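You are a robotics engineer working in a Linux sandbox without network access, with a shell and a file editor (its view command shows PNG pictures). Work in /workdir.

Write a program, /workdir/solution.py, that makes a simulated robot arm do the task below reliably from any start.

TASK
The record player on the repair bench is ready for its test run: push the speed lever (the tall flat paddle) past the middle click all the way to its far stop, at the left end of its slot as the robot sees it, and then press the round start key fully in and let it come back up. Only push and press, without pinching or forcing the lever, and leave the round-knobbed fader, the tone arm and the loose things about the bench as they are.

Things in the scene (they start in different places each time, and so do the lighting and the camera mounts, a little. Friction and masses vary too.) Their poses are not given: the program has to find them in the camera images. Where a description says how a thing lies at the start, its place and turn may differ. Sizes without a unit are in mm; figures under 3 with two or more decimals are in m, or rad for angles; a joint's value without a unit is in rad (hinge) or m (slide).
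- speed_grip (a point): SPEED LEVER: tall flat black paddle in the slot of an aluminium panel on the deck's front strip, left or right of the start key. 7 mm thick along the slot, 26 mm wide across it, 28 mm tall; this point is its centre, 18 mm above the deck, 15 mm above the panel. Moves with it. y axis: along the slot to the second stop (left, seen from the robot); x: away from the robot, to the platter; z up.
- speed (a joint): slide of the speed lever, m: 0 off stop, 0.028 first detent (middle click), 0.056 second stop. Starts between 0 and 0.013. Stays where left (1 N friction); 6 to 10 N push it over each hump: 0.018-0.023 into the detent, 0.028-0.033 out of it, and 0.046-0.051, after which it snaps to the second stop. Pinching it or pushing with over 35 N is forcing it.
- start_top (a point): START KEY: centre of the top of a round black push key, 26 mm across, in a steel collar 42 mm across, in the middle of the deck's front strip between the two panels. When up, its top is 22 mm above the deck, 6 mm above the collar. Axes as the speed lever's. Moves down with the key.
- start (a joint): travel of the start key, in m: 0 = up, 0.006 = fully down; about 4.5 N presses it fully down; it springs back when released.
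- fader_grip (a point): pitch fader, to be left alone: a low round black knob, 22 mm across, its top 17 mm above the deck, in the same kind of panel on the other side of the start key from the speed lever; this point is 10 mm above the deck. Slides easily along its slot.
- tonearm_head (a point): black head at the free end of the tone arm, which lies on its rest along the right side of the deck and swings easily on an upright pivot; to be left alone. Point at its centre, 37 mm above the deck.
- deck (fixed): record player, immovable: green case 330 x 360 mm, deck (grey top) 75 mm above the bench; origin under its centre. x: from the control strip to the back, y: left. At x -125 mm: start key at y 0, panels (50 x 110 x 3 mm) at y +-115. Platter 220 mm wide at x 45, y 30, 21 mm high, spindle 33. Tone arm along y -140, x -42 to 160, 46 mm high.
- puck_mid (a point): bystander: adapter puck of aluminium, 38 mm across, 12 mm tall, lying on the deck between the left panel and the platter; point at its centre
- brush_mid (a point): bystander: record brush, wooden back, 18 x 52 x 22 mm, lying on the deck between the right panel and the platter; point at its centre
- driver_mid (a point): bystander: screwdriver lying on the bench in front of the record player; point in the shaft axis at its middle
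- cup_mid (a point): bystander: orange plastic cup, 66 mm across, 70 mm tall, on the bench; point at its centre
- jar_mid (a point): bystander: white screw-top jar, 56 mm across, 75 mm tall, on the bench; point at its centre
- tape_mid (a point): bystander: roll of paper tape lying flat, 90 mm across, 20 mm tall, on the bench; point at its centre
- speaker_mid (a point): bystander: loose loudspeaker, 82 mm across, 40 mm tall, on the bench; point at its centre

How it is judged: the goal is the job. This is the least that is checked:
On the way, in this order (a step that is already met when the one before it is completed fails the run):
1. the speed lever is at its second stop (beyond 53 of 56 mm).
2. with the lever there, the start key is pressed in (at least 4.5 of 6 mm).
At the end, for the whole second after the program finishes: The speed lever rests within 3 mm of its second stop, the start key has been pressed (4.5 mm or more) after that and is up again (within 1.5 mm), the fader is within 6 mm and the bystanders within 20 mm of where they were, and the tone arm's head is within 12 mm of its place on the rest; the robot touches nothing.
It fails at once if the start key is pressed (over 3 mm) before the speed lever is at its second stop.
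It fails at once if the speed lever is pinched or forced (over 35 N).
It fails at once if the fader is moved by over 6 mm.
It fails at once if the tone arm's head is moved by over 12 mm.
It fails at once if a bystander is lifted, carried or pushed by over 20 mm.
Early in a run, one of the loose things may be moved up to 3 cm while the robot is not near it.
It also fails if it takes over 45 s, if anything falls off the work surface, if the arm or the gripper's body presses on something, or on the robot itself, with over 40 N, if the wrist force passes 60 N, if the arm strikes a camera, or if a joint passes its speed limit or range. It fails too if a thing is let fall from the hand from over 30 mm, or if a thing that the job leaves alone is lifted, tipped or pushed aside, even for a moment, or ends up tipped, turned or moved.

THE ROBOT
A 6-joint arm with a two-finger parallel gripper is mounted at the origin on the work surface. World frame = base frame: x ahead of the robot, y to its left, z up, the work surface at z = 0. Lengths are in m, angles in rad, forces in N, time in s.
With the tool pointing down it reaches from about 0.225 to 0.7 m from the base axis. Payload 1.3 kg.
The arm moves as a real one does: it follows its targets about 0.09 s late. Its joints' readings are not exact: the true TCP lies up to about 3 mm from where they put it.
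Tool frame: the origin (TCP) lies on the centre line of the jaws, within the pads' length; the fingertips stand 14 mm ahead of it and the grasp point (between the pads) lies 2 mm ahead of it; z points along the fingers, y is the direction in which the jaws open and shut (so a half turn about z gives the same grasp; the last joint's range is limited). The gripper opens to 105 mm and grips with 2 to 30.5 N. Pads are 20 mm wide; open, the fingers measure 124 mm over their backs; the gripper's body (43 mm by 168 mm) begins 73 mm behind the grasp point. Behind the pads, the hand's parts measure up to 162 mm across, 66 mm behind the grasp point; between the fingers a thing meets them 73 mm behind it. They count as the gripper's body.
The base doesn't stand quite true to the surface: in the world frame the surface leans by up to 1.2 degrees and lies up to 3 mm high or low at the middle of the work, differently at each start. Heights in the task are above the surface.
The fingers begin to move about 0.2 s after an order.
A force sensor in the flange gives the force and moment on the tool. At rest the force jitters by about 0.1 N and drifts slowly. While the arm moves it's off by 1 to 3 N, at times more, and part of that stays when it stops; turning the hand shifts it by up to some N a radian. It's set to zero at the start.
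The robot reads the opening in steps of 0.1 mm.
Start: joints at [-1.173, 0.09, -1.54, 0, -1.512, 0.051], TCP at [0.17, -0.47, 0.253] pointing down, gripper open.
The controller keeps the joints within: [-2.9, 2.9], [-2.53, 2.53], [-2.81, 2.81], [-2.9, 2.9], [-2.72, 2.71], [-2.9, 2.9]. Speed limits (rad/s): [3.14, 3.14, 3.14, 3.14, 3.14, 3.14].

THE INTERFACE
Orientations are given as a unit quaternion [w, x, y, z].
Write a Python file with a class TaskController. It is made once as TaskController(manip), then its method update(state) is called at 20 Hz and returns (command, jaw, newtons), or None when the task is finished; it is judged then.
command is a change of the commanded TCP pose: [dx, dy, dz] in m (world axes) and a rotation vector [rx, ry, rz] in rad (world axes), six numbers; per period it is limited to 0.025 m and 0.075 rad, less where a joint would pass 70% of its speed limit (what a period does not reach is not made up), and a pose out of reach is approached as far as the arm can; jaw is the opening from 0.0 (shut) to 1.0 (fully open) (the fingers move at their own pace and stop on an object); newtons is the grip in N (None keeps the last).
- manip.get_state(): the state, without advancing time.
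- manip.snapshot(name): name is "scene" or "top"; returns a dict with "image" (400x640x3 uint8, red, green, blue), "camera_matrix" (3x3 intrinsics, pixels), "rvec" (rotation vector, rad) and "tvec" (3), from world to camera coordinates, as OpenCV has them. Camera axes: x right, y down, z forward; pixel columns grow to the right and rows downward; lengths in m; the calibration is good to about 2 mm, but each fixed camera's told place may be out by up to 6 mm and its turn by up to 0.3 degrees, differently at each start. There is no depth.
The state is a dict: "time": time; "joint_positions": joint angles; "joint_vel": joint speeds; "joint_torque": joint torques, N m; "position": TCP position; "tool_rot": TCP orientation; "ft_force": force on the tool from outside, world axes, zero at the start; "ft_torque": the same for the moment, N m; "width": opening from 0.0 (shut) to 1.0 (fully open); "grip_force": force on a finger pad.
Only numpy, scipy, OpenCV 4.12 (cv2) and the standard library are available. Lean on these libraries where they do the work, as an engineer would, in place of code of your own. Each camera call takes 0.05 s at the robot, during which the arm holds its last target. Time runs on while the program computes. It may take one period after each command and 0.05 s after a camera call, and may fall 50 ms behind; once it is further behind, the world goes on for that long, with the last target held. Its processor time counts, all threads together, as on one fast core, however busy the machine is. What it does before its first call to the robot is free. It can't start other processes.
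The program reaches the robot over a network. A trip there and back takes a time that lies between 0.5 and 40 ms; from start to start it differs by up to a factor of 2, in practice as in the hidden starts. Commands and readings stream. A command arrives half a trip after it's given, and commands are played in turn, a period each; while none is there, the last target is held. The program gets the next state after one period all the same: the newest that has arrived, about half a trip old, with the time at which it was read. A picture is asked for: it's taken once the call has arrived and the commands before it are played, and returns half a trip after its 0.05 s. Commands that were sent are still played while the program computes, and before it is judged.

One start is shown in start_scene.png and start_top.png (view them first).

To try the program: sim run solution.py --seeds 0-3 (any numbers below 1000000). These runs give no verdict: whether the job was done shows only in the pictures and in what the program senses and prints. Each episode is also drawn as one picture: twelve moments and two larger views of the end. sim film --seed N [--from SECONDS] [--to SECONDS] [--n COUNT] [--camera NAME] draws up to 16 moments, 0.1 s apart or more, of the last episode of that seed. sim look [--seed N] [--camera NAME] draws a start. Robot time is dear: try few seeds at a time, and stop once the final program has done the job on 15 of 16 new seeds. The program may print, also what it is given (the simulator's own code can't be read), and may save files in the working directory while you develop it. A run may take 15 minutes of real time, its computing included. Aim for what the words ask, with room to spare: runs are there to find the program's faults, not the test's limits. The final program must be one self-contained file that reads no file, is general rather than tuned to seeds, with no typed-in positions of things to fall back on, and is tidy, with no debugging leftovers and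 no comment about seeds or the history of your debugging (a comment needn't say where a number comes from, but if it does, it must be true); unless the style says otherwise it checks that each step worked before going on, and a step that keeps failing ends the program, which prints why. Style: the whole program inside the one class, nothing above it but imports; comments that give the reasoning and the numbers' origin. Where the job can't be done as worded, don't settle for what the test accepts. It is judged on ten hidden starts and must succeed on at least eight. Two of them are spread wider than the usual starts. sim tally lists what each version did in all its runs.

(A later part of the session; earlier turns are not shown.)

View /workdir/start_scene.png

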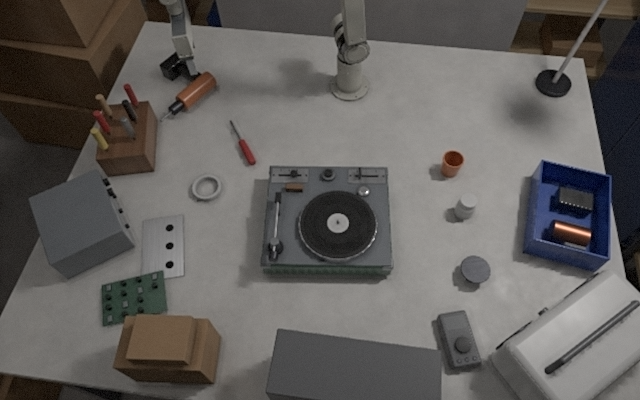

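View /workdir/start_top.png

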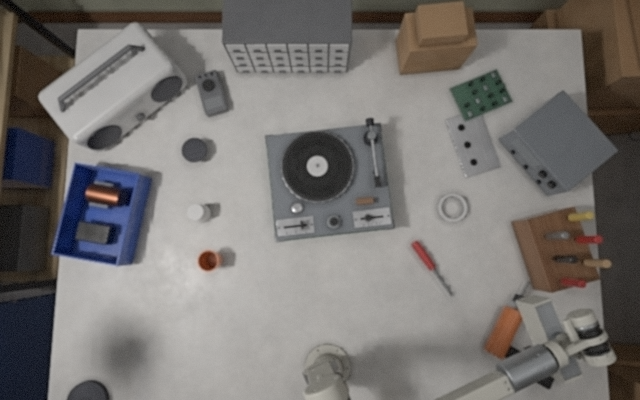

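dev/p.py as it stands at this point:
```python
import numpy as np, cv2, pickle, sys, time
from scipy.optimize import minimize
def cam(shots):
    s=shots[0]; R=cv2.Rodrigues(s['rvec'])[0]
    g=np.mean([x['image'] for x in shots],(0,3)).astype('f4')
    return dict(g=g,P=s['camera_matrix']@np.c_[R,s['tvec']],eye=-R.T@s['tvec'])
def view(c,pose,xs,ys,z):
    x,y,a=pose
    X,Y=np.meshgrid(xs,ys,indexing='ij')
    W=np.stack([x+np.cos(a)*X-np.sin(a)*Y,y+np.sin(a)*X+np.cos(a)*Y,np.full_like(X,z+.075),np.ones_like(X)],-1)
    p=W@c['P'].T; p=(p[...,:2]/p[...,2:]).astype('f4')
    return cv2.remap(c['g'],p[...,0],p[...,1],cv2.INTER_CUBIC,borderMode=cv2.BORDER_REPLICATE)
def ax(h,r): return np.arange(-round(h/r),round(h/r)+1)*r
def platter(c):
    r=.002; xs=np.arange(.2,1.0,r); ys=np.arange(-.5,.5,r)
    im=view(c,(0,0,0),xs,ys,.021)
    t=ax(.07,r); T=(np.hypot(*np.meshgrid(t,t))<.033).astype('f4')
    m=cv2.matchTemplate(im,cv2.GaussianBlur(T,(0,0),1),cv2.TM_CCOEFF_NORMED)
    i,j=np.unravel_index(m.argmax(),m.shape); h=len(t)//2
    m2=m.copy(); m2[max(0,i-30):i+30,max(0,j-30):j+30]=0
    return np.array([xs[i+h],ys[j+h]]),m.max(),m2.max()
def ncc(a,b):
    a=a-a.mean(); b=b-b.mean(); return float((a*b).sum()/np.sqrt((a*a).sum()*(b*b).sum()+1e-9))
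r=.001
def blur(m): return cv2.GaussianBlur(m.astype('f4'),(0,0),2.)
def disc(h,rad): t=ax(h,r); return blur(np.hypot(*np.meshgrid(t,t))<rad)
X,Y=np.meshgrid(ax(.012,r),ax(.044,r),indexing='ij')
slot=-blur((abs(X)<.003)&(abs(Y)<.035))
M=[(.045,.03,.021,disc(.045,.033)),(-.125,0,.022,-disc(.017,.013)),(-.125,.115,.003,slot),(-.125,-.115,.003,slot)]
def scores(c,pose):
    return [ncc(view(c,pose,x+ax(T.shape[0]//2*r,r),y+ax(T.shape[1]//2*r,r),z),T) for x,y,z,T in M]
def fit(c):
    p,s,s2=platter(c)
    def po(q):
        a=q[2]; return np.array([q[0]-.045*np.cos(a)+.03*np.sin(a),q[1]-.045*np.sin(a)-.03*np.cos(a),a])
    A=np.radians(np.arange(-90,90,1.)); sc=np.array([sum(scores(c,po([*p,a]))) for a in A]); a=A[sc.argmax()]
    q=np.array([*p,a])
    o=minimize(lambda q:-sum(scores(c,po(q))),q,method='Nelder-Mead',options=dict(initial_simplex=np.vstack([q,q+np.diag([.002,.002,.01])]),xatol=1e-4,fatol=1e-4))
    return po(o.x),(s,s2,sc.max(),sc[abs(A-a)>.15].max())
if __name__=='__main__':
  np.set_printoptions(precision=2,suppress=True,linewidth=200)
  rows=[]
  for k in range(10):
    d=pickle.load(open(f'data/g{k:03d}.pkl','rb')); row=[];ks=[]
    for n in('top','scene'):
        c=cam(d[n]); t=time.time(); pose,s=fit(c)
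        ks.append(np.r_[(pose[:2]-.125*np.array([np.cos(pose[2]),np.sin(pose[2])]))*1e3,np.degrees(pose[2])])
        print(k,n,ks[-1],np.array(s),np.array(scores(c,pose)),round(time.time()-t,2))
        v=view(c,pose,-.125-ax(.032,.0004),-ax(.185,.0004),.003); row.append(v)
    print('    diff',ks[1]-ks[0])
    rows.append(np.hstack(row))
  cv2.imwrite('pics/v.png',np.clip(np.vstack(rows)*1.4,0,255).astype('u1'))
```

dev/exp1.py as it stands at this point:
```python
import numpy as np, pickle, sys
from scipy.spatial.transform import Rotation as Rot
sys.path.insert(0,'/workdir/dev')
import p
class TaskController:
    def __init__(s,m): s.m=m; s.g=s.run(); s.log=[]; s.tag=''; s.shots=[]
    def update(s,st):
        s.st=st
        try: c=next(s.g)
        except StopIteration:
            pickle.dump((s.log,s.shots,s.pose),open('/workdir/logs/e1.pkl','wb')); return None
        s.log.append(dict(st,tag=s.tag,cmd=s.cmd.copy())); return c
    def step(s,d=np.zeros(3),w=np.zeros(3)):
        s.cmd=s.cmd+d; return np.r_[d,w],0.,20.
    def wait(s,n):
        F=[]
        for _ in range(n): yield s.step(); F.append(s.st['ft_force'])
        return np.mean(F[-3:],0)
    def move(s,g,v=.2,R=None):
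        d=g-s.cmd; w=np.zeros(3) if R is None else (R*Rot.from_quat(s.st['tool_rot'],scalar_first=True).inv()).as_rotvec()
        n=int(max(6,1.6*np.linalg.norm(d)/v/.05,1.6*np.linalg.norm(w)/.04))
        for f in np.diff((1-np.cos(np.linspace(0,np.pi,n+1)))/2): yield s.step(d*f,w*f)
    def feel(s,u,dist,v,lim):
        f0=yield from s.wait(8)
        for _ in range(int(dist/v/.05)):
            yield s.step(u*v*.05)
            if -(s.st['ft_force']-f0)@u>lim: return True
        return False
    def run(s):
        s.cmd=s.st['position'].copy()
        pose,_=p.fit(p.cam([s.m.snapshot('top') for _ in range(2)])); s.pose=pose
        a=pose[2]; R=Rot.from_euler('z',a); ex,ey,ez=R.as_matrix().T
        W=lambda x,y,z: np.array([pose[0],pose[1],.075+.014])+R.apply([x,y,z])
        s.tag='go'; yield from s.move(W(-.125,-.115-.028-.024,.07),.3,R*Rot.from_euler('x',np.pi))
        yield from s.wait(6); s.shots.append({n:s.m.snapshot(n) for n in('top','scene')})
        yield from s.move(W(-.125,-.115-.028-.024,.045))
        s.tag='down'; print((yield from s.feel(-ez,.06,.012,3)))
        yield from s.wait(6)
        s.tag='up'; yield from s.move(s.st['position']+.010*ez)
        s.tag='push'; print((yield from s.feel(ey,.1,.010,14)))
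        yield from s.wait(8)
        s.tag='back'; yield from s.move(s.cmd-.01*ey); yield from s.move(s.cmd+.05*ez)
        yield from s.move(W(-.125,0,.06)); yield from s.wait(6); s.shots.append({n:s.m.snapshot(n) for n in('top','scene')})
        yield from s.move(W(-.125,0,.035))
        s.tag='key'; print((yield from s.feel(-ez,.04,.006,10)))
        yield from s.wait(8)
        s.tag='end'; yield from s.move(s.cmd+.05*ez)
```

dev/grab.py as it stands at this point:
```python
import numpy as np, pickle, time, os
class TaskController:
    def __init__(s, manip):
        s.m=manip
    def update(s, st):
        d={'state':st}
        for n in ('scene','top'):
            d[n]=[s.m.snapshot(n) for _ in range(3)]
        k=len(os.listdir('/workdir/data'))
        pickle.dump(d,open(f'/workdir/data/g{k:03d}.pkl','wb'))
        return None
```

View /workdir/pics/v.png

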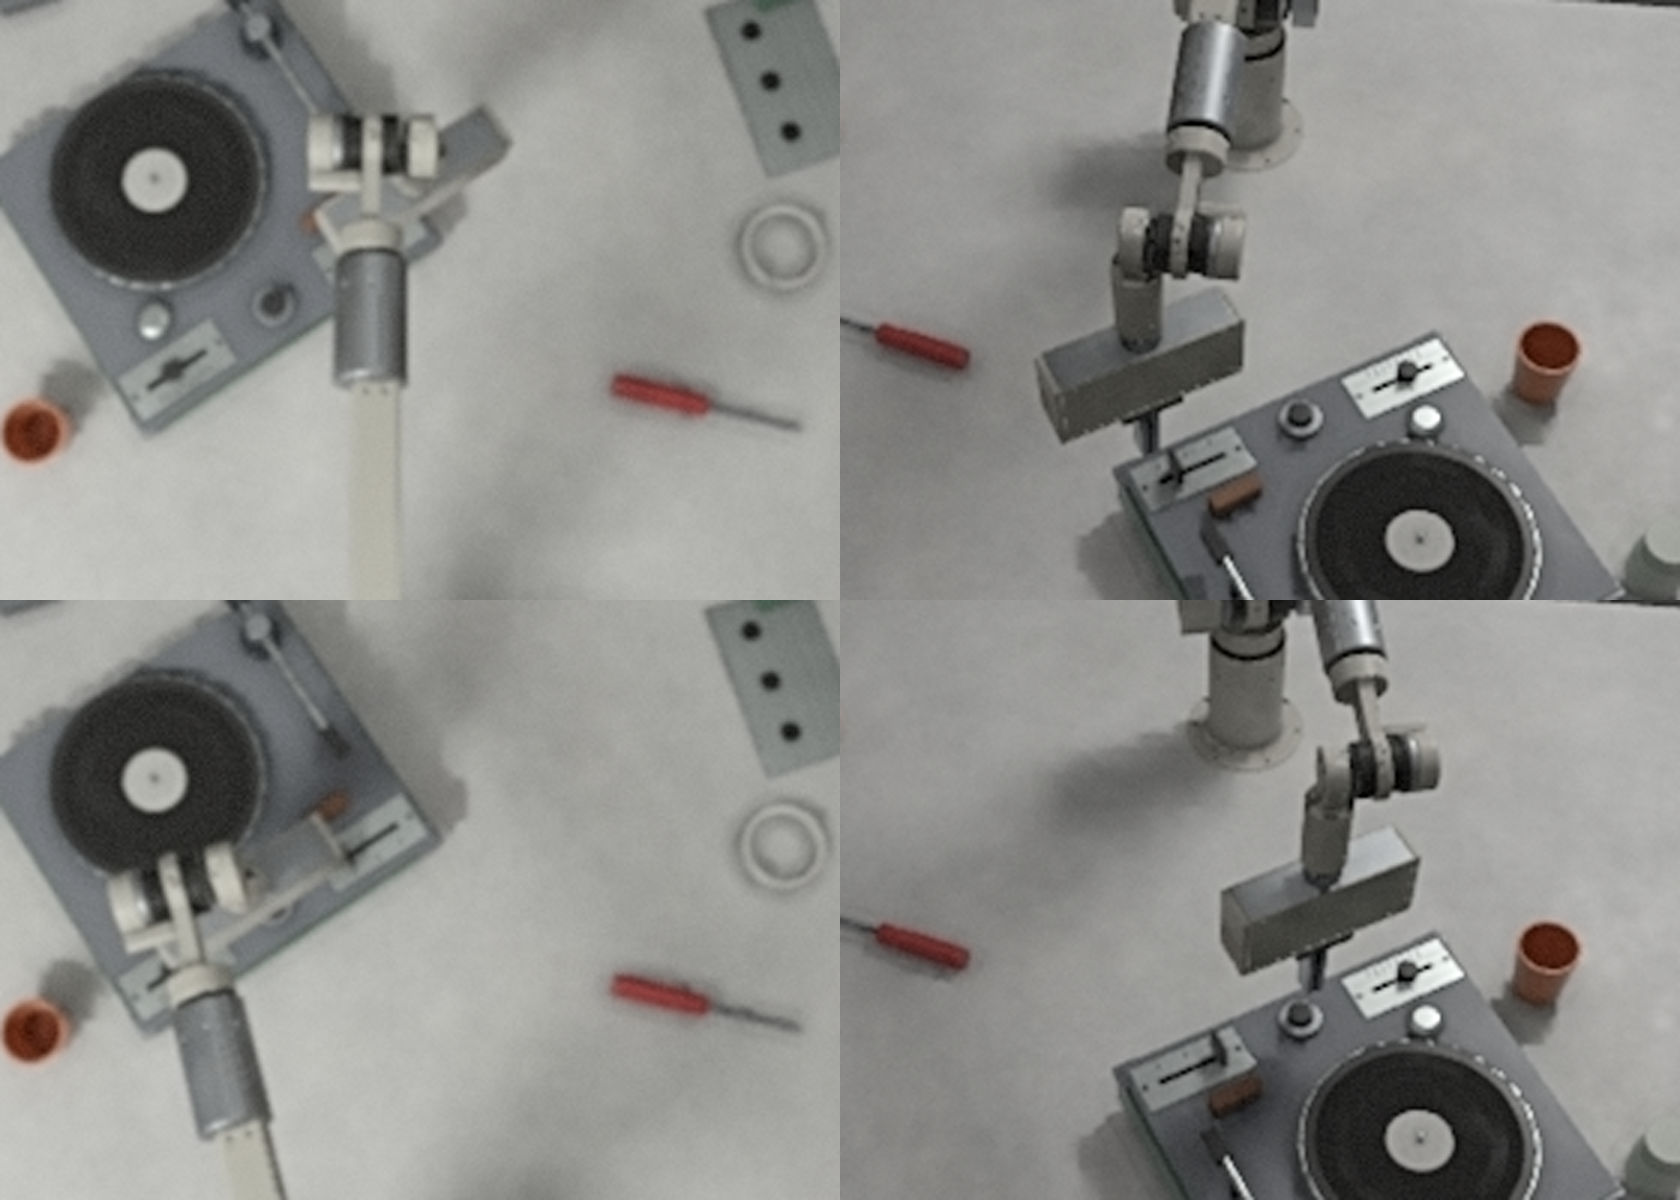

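```bash
cd /workdir; cat > solution.py <<'E'
import cv2
import numpy as np
from scipy.ndimage import median_filter
from scipy.optimize import minimize
from scipy.spatial.transform import Rotation


class TaskController:
    """Push the speed lever to its far stop, then press the start key.

    The cameras find the deck and tell the lever from the fader. Their mounts
    and the bench's height are each some mm off, so touch supplies the rest:
    the panel gives the height, the lever's stop the place along the strip.
    The jaws stay shut and one finger's back does the pushing, so nothing can
    be pinched.

    Units are m, rad, s and N. Unless said otherwise, places are in the deck's
    frame (x to the back, y to the left) with z = 0 on the deck's top, and the
    robot's place is that of its fingertips.
    """

    # Sizes from the task's description.
    PERIOD = 0.05
    TIP_AHEAD = 0.014                # fingertips beyond the TCP
    FINGER = 0.0095                  # (124 mm over the backs - 105 mm opening) / 2
    DECK_HEIGHT = 0.075
    PLATTER = (0.045, 0.030, 0.021)  # centre of its top
    STRIP_X = -0.125
    PANEL_Y, PANEL_TOP = 0.115, 0.003
    KEY_RADIUS, KEY_TOP, KEY_TRAVEL = 0.013, 0.022, 0.006
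    PADDLE_HALF = (0.013, 0.0035)    # across and along the slot
    PADDLE_Z = (0.004, 0.032)
    KNOB_RADIUS, KNOB_Z = 0.011, (0.003, 0.017)
    STROKE = 0.056
    LAST_HUMP_END = 0.051            # beyond this the lever snaps to its stop

    # Sizes read off rectified pictures.
    LABEL_RADIUS = 0.033             # pale label in the middle of the black record
    SLOT_HALF = (0.0028, 0.034)      # the slot is centred in its panel

    CELL = 0.001                     # grid of the rectified patches
    BLUR = 0.002                     # the pictures' blur; a pixel spans about 3 mm
    # The slanting camera is further away and mistakes height for distance.
    CAMERA_WEIGHTS = {"top": 0.6, "scene": 0.4}

    HOVER = 0.065                    # over the tone arm (46 mm) despite height errors
    PUSH_Z = 0.014                   # over the panel and the puck, well onto the paddle
    TRIES = 3

    def __init__(self, manip):
        self.manip = manip
        self.state = None
        self.target = None           # commanded TCP position, world frame
        self.origin = None           # TCP position that puts the fingertips at (0, 0, 0)
        self.axes = None             # columns: the deck's axes in the world
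        self.poses = {}              # the deck's (x, y, yaw) as each camera has it
        self.panel_y = None          # centre of the lever's panel
        self.script = self._run()

    def update(self, state):
        self.state = state
        return next(self.script, None)

    # ---------------------------------------------------------------- the job

    def _run(self):
        self.target = np.array(self.state["position"])
        try:
            slide = self._survey()
            yield from self._find_height()
            yield from self._set_lever(slide)
            yield from self._work_key()
            print("Done: the lever is at its far stop, the key was pressed and is up again.")
        except RuntimeError as error:
            print(f"Giving up: {error}.")
            if self.origin is not None:
                yield from self._glide(np.array([0.0, 0.0, self.HOVER]), 0.1)

    def _find_height(self):
        """Touch the lever's panel, on its empty left half, to learn its true height."""
        spot = [self.STRIP_X, self.panel_y + 0.022]
        # Tool down and jaws along the slot: the half turn nearer the start's.
        upright = Rotation.from_matrix(self.axes) * Rotation.from_euler("x", np.pi)
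        turn = upright * Rotation.from_quat(self.state["tool_rot"], scalar_first=True).inv()
        yield from self._glide(self._world([*spot, self.HOVER]) - self.target, 0.35, turn.as_rotvec())
        yield from self._move([*spot, self.HOVER])
        # Bench height (3 mm), its lean (5 mm) and the arm (3 mm) sum to 11 mm at worst.
        doubt = 0.015
        yield from self._move([*spot, self.PANEL_TOP + doubt])
        if not (yield from self._touch_down(2 * doubt, 0.012)):
            raise RuntimeError("the lever's panel is not where the cameras put it")
        self.origin[2] += self._tip()[2] - self.PANEL_TOP
        yield from self._rise()

    def _set_lever(self, slide):
        """Push the lever home; the key must wait until it is seen there."""
        for attempt in range(self.TRIES):
            # The gap covers the cameras' error, and grows in case the finger hit the paddle's top.
            yield from self._push_lever(slide, gap=0.015 + 0.006 * attempt)
            # Drawn back toward the base, the hand hides neither panel from the scene camera.
            yield from self._move([self.STRIP_X - 0.03, 0.0, self.HOVER])
            slide = self._fit_slider({"scene": self._picture("scene")}, self.panel_y, self._paddle())[1]
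            print(f"Lever seen at {slide * 1000:.0f} mm.")
            if slide > self.LAST_HUMP_END:
                return
        raise RuntimeError("the lever does not reach its far stop")

    def _push_lever(self, slide, gap):
        """Go down to the right of the paddle and push it until its stop is felt."""
        off_stop = self.panel_y - self.STROKE / 2 - self.PADDLE_HALF[1] - self.FINGER
        far_stop = off_stop + self.STROKE
        start = off_stop + slide - gap
        above = self.PADDLE_Z[1] + 0.010
        yield from self._move([self.STRIP_X, start, self._tip()[2]])
        yield from self._move([self.STRIP_X, start, above])
        if (yield from self._touch_down(above - self.PUSH_Z, 0.02)):
            yield from self._rise()
            return

        # A hump resists much as the stop does (about 13 N was measured), so they
        # are told apart by place: from the first hump's flank, at 19 mm, the
        # last hump ends 32 mm on and the stop comes 37 mm on. Should that fail,
        # 20 N ends the push, well short of the 35 N that is forcing.
        def at_stop(trace):
            resisted = trace[trace[:, 1] > 5.0, 0]
            return trace[-1, 1] > 5.0 and resisted[-1] - resisted[0] > 0.034

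        trace = yield from self._probe([0, 1, 0], far_stop + 0.02 - start, 0.01,
                                       lambda trace: at_stop(trace) or trace[-1, 1] > 20.0)
        if at_stop(trace):
            self.origin += self.axes[:, 1] * (self._tip()[1] - far_stop)
        # Let go before rising, or the finger would drag on the paddle.
        yield from self._move(self._tip() - [0, 0.006, 0])
        yield from self._rise()

    def _work_key(self):
        """Press the key to the bottom and feel it follow the finger back up."""
        # Only x still rests on the cameras alone, so further tries shift that.
        for shift in (0.0, -0.008, 0.008):
            spot = [self.STRIP_X + shift, 0.0]
            # The bench's lean adds up to 3 mm between the panel and the key.
            above = 0.009
            yield from self._move([*spot, self.HOVER])
            yield from self._move([*spot, self.KEY_TOP + above])
            # The spring takes 4.5 N, so 8 N means that the key has bottomed.
            down = yield from self._probe([0, 0, -1], 2 * above + self.KEY_TRAVEL, 0.007,
                                          lambda trace: trace[-1, 1] > 8.0)
            yield from self._hold(5)
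            up = yield from self._probe([0, 0, 1], 0.016, 0.01, lambda trace: False, settle=0)
            yield from self._rise()

            # Either way, the key's travel is the stretch over which its spring is felt.
            pressed = self._sprung_length(down[::-1], median=np.median(down[:10, 1]))
            returned = self._sprung_length(-up, median=-np.median(up[-5:, 1]))
            print(f"Key felt over {pressed * 1000:.1f} mm going down, {returned * 1000:.1f} mm coming up.")
            if down[-1, 1] > 8.0 and min(pressed, returned) > 0.0045:
                return
        raise RuntimeError("the start key does not go fully down and come up again")

    @staticmethod
    def _sprung_length(trace, median):
        """Distance from a trace's first sample to where its force has died away."""
        # 0.7 N lies between the sensor's jitter and the spring's preload (about 1.1 N).
        free = median_filter(trace[:, 1], 3) - median < 0.7
        return abs(trace[np.argmax(free), 0] - trace[0, 0])

    # ----------------------------------------------------------------- motion

    def _world(self, place):
        return self.origin + self.axes @ place

    def _tip(self):
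        return (self.state["position"] - self.origin) @ self.axes

    def _command(self, shift=(0, 0, 0), turn=(0, 0, 0)):
        """One period's order. The jaws are held firmly shut throughout."""
        self.target = self.target + shift
        return np.r_[shift, turn].astype(float), 0.0, 20.0

    def _hold(self, periods):
        """Stand still; return the mean force over that time."""
        forces = []
        for _ in range(periods):
            yield self._command()
            forces.append(self.state["ft_force"])
        return np.mean(forces, axis=0)

    def _glide(self, shift, speed, turn=np.zeros(3)):
        """Shift and turn the tool (world axes) with a smooth start and end."""
        # A half cosine peaks at pi / 2 times its mean rate; turns peak at 1 rad/s.
        duration = max(0.3, np.pi / 2 * max(np.linalg.norm(shift) / speed, np.linalg.norm(turn)))
        phase = np.linspace(0, np.pi, int(np.ceil(duration / self.PERIOD)) + 1)
        for share in -np.diff(np.cos(phase)) / 2:
            yield self._command(share * shift, share * turn)

    def _move(self, place):
        """Move through free space, and see that the fingertips arrive."""
        goal = self._world(place)
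        for _ in range(self.TRIES):
            if np.linalg.norm(goal - self.target) > 0.001:
                yield from self._glide(goal - self.target, 0.2)
            for _ in range(20):
                if np.linalg.norm(goal - self.state["position"]) < 0.002:
                    return
                yield self._command()
            # The controller drops what a period can't reach, so count afresh.
            self.target = np.array(self.state["position"])
        raise RuntimeError("the arm can't reach the controls")

    def _rise(self):
        yield from self._move([*self._tip()[:2], self.HOVER])

    def _probe(self, direction, distance, speed, enough, settle=5):
        """Creep along a direction until enough(trace); return the trace.

        Its rows are (place along the direction, force against the motion). The
        sensor's zero wanders as the arm moves, so it is taken afresh here.
        """
        heading = self.axes @ direction
        if settle:
            yield from self._hold(settle)
        zero = yield from self._hold(4)
        trace = np.empty((0, 2))
        for _ in range(round(distance / speed / self.PERIOD)):
            yield self._command(heading * speed * self.PERIOD)
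            trace = np.vstack([trace, [self._tip() @ direction, (zero - self.state["ft_force"]) @ heading]])
            if enough(trace):
                break
        return trace

    def _touch_down(self, distance, speed):
        """Go down by at most distance; return whether something was met."""
        contact = 3.0  # ten times the jitter of a creeping arm
        trace = yield from self._probe([0, 0, -1], distance, speed, lambda trace: trace[-1, 1] > contact)
        return trace[-1, 1] > contact

    # ----------------------------------------------------------------- vision

    def _survey(self):
        """Find the deck and the lever's panel; return the lever's slide."""
        for _ in range(self.TRIES):
            pictures = {name: self._picture(name) for name in self.CAMERA_WEIGHTS}
            found = {name: self._find_deck(picture) for name, picture in pictures.items()}
            self.poses = {name: pose for name, pose in found.items() if pose is not None}
            if not self.poses:
                trouble = "the record player can't be seen"
                continue
            poses = np.array(list(self.poses.values()))
            if np.any(np.ptp(poses, axis=0) > [0.04, 0.04, 0.06]):
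                trouble = "the cameras disagree about the record player's place"
                continue

            # One panel holds the paddle and the other the knob: try both ways round.
            pictures = {name: pictures[name] for name in self.poses}
            options = []
            for panel_y in (self.PANEL_Y, -self.PANEL_Y):
                misfit, slide = self._fit_slider(pictures, panel_y, self._paddle())
                misfit += self._fit_slider(pictures, -panel_y, self._knob())[0]
                options.append((misfit, panel_y, slide))
            (misfit, self.panel_y, slide), (rival, _, _) = sorted(options)
            # The right way round usually wins by 0.6 or more.
            if rival - misfit < 0.15:
                trouble = "the lever can't be told from the fader"
                continue

            x, y, yaw = np.average(poses, axis=0, weights=[self.CAMERA_WEIGHTS[name] for name in self.poses])
            self.origin = np.array([x, y, self.DECK_HEIGHT + self.TIP_AHEAD])
            self.axes = Rotation.from_euler("z", yaw).as_matrix()
            print(f"Deck at ({x:.3f}, {y:.3f}), turned {np.degrees(yaw):.0f} deg; lever on the "
                  f"{'left' if self.panel_y > 0 else 'right'}, at {slide * 1000:.0f} mm.")
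            return slide
        raise RuntimeError(trouble)

    def _picture(self, name):
        """A grey image, averaged over two shots against noise, and its projection matrix."""
        shots = [self.manip.snapshot(name) for _ in range(2)]
        grey = np.mean([shot["image"] for shot in shots], axis=(0, 3), dtype=np.float32)
        rotation = cv2.Rodrigues(np.asarray(shots[0]["rvec"], float))[0]
        return grey, shots[0]["camera_matrix"] @ np.c_[rotation, shots[0]["tvec"]]

    def _homography(self, picture, pose, z):
        """Map from (x, y) at height z over a deck at pose to the picture's pixels."""
        x, y, yaw = pose
        cos, sin = np.cos(yaw), np.sin(yaw)
        return picture[1] @ [[cos, -sin, x], [sin, cos, y], [0, 0, self.DECK_HEIGHT + z], [0, 0, 1]]

    def _grid(self, half_x, half_y):
        """Coordinates about a patch's centre; x runs along the rows, y down the columns."""
        nx, ny = round(half_x / self.CELL), round(half_y / self.CELL)
        return np.meshgrid(np.arange(-nx, nx + 1) * self.CELL, np.arange(-ny, ny + 1) * self.CELL)

    def _patch_map(self, picture, pose, centre, shape):
        """Map from the cells of a level patch about centre to the picture's pixels."""
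        corner = np.array(centre[:2]) - self.CELL * (np.array(shape[::-1]) - 1) / 2
        cells = [[self.CELL, 0, corner[0]], [0, self.CELL, corner[1]], [0, 0, 1]]
        return self._homography(picture, pose, centre[2]) @ cells

    def _patch(self, picture, pose, centre, shape):
        """The picture rectified onto a level patch about centre."""
        return cv2.warpPerspective(picture[0], self._patch_map(picture, pose, centre, shape), shape[::-1],
                                   flags=cv2.INTER_CUBIC | cv2.WARP_INVERSE_MAP,
                                   borderMode=cv2.BORDER_REPLICATE)

    def _soften(self, mask):
        return cv2.GaussianBlur(mask.astype(np.float32), (0, 0), self.BLUR / self.CELL)

    def _disc(self, radius, half):
        return self._soften(np.hypot(*self._grid(half, half)) < radius)

    def _slot(self, half_x, half_y):
        x, y = self._grid(half_x, half_y)
        return (abs(x) < self.SLOT_HALF[0]) & (abs(y) < self.SLOT_HALF[1])

    def _find_deck(self, picture):
        """The deck's (x, y, yaw) in one picture, or None.

        The metal parts go from dull to glaring with the light, so only the
        label, the key and the slots are matched, each normalised on its own.
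        """
        # The label in its black ring looks the same at any yaw: seek it over the whole bench.
        middle = np.array([0.6, 0.0])
        bench = self._patch(picture, (0, 0, 0), (*middle, self.PLATTER[2]), (1001, 901))
        match = cv2.matchTemplate(bench, self._disc(self.LABEL_RADIUS, 0.07), cv2.TM_CCOEFF_NORMED)
        spindle = middle + self.CELL * (cv2.minMaxLoc(match)[3] - (np.array(match.shape[::-1]) - 1) / 2)

        slot = -self._soften(self._slot(0.012, 0.044))
        marks = [(self.PLATTER, self._disc(self.LABEL_RADIUS, 0.045)),
                 ((self.STRIP_X, 0, self.KEY_TOP), -self._disc(self.KEY_RADIUS, 0.017)),
                 ((self.STRIP_X, self.PANEL_Y, self.PANEL_TOP), slot),
                 ((self.STRIP_X, -self.PANEL_Y, self.PANEL_TOP), slot)]

        def pose_of(guess):
            """From the spindle's (x, y) and the yaw to the deck's pose."""
            offset = Rotation.from_euler("z", guess[2]).apply(self.PLATTER)
            return guess - [offset[0], offset[1], 0]

        def mismatch(guess):
            pose = pose_of(guess)
            return -np.mean([cv2.matchTemplate(self._patch(picture, pose, centre, mark.shape), mark,
                                               cv2.TM_CCOEFF_NORMED) for centre, mark in marks])

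        guess = min((np.r_[spindle, yaw] for yaw in np.radians(np.arange(-90, 91))), key=mismatch)
        simplex = guess + np.vstack([np.zeros(3), np.diag([0.002, 0.002, 0.01])])
        fit = minimize(mismatch, guess, method="Nelder-Mead", options={"initial_simplex": simplex})
        # True poses score about 0.7 to 0.85, wrong yaws under 0.5.
        return pose_of(fit.x) if -fit.fun > 0.55 else None

    def _paddle(self):
        """The paddle's outline and its lowest and highest z."""
        return np.array([[1, 1], [1, -1], [-1, -1], [-1, 1]]) * self.PADDLE_HALF, self.PADDLE_Z

    def _knob(self):
        """The fader knob's outline and its lowest and highest z."""
        angles = np.linspace(0, 2 * np.pi, 24, endpoint=False)
        return self.KNOB_RADIUS * np.c_[np.cos(angles), np.sin(angles)], self.KNOB_Z

    def _fit_slider(self, pictures, panel_y, handle):
        """Slide a handle's silhouette along a panel's slot; return the best (misfit, slide).

        The misfit is the log of the squared error left once the greys of the
        panel, the slot and the handle are fitted, averaged over the pictures.
        """
        outline, heights = handle
        centre = (self.STRIP_X, panel_y, self.PANEL_TOP)
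        slot = self._slot(0.022, 0.042)
        # A little past both stops, so that the stops themselves are not favoured.
        slides = np.arange(-0.004, self.STROKE + 0.0045, 0.001)
        fine = 4  # silhouettes are drawn this much finer, to place their edges within a cell
        misfits = np.zeros(len(slides))
        for name, picture in pictures.items():
            pose = self.poses[name]
            seen = self._patch(picture, pose, centre, slot.shape).ravel().astype(float)
            to_cells = np.linalg.inv(self._patch_map(picture, pose, centre, slot.shape))
            maps = [to_cells @ self._homography(picture, pose, z) for z in heights]
            for i, slide in enumerate(slides):
                points = outline + [self.STRIP_X, panel_y - self.STROKE / 2 + slide]
                cells = np.vstack([cv2.perspectiveTransform(points[None], m)[0] for m in maps])
                canvas = np.zeros(fine * np.array(slot.shape), np.float32)
                corners = np.rint((cells + 0.5) * fine - 0.5).astype(np.int32)
                cv2.fillConvexPoly(canvas, cv2.convexHull(corners), 1.0)
                body = cv2.resize(canvas, slot.shape[::-1], interpolation=cv2.INTER_AREA)
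                parts = np.c_[np.ones(seen.size), self._soften(body).ravel(),
                              self._soften(slot * (1 - body)).ravel()]
                greys = np.linalg.lstsq(parts, seen, rcond=None)[0]
                misfits[i] += np.log(np.mean((parts @ greys - seen) ** 2) + 1e-6) / len(pictures)
        best = np.argmin(misfits)
        return misfits[best], slides[best]
E
cat > dev/off.py <<'E'
import sys,pickle,time,glob; sys.path.insert(0,'.')
import numpy as np
from solution import TaskController as T
class M:
    def __init__(s,d): s.d=d; s.i=0
    def snapshot(s,n): s.i+=1; return s.d[n][s.i%2]
for f in sorted(glob.glob('data/g*.pkl')):
    c=T(M(pickle.load(open(f,'rb')))); t=time.process_time(); c._survey(); print('   ',round(time.process_time()-t,2),c.poses)
E
python3 dev/off.py
cat > dev/mk.sh <<'E'
cd /workdir; sed 's/^class TaskController:/class Base:/' solution.py > dev/logged.py; cat >> dev/logged.py <<'F'


import pickle, os
class TaskController(Base):
    def __init__(s, m):
        s.log=[]; s.shots=[]; s.traces=[]; s.fits=[]
        class M:
            def snapshot(_,n):
                x=m.snapshot(n); s.shots.append((n,x)); return x
        super().__init__(M())
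    def _fit_slider(s,*a):
        r=super()._fit_slider(*a); s.fits.append(r); return r
    def _probe(s,d,*a,**k):
        t=s.state['time']; o=s.origin.copy(); r=yield from super()._probe(d,*a,**k); s.traces.append((d,t,s.state['time'],r,o)); return r
    def update(s, st):
        r=super().update(st); s.log.append(dict(st,target=s.target.copy()))
        if r is None:
            k=len(os.listdir('/workdir/logs')); print('log',k)
            pickle.dump(dict(log=s.log,shots=s.shots,traces=s.traces,fits=s.fits,poses=s.poses,origin=s.origin,axes=s.axes,panel_y=s.panel_y),open(f'/workdir/logs/r{k:03d}.pkl','wb'))
        return r
F
E
sh dev/mk.sh
```

```text
Deck at (0.566, -0.054), turned -5 deg; lever on the right, at 2 mm.
    0.77 {'top': array([ 0.57194652, -0.05407276, -0.08885364]), 'scene': array([ 0.55596191, -0.05300654, -0.08000165])}
Deck at (0.558, 0.163), turned 33 deg; lever on the right, at 11 mm.
    0.76 {'top': array([0.5543551 , 0.16592419, 0.56585801]), 'scene': array([0.56352001, 0.15861097, 0.5716297 ])}
Deck at (0.691, -0.076), turned 0 deg; lever on the right, at 8 mm.
    0.78 {'top': array([ 0.69001424, -0.07794974,  0.00593022]), 'scene': array([ 0.69279333, -0.07346213,  0.01053166])}
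Deck at (0.561, -0.089), turned 5 deg; lever on the left, at 11 mm.
    0.77 {'top': array([ 0.55910579, -0.0897319 ,  0.08997351]), 'scene': array([ 0.56296594, -0.08795593,  0.09380623])}
Deck at (0.577, 0.073), turned 10 deg; lever on the left, at 9 mm.
    0.78 {'top': array([0.57406703, 0.07306078, 0.17019726]), 'scene': array([0.58247093, 0.07374418, 0.16899367])}
Deck at (0.652, -0.107), turned -47 deg; lever on the left, at 3 mm.
    0.78 {'top': array([ 0.6495588 , -0.10616955, -0.81483939]), 'scene': array([ 0.65459514, -0.10891091, -0.81608274])}
Deck at (0.557, 0.190), turned 20 deg; lever on the right, at 6 mm.
    0.79 {'top': array([0.5532992 , 0.19166637, 0.35762567]), 'scene': array([0.56136782, 0.18634791, 0.34983098])}
Deck at (0.678, -0.007), turned -0 deg; lever on the left, at 7 mm.
    0.79 {'top': array([ 0.67352608, -0.00591997, -0.00835253]), 'scene': array([ 0.68454365, -0.0097019 ,  0.00221617])}
Deck at (0.527, -0.072), turned -43 deg; lever on the left, at 1 mm.
    0.82 {'top': array([ 0.52417379, -0.07373845, -0.74828276]), 'scene': array([ 0.53009161, -0.06951366, -0.74675963])}
Deck at (0.564, 0.046), turned -20 deg; lever on the left, at 1 mm.
    0.79 {'top': array([ 0.56734005,  0.04755585, -0.34898865]), 'scene': array([ 0.56017277,  0.04290229, -0.35377137])}
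```

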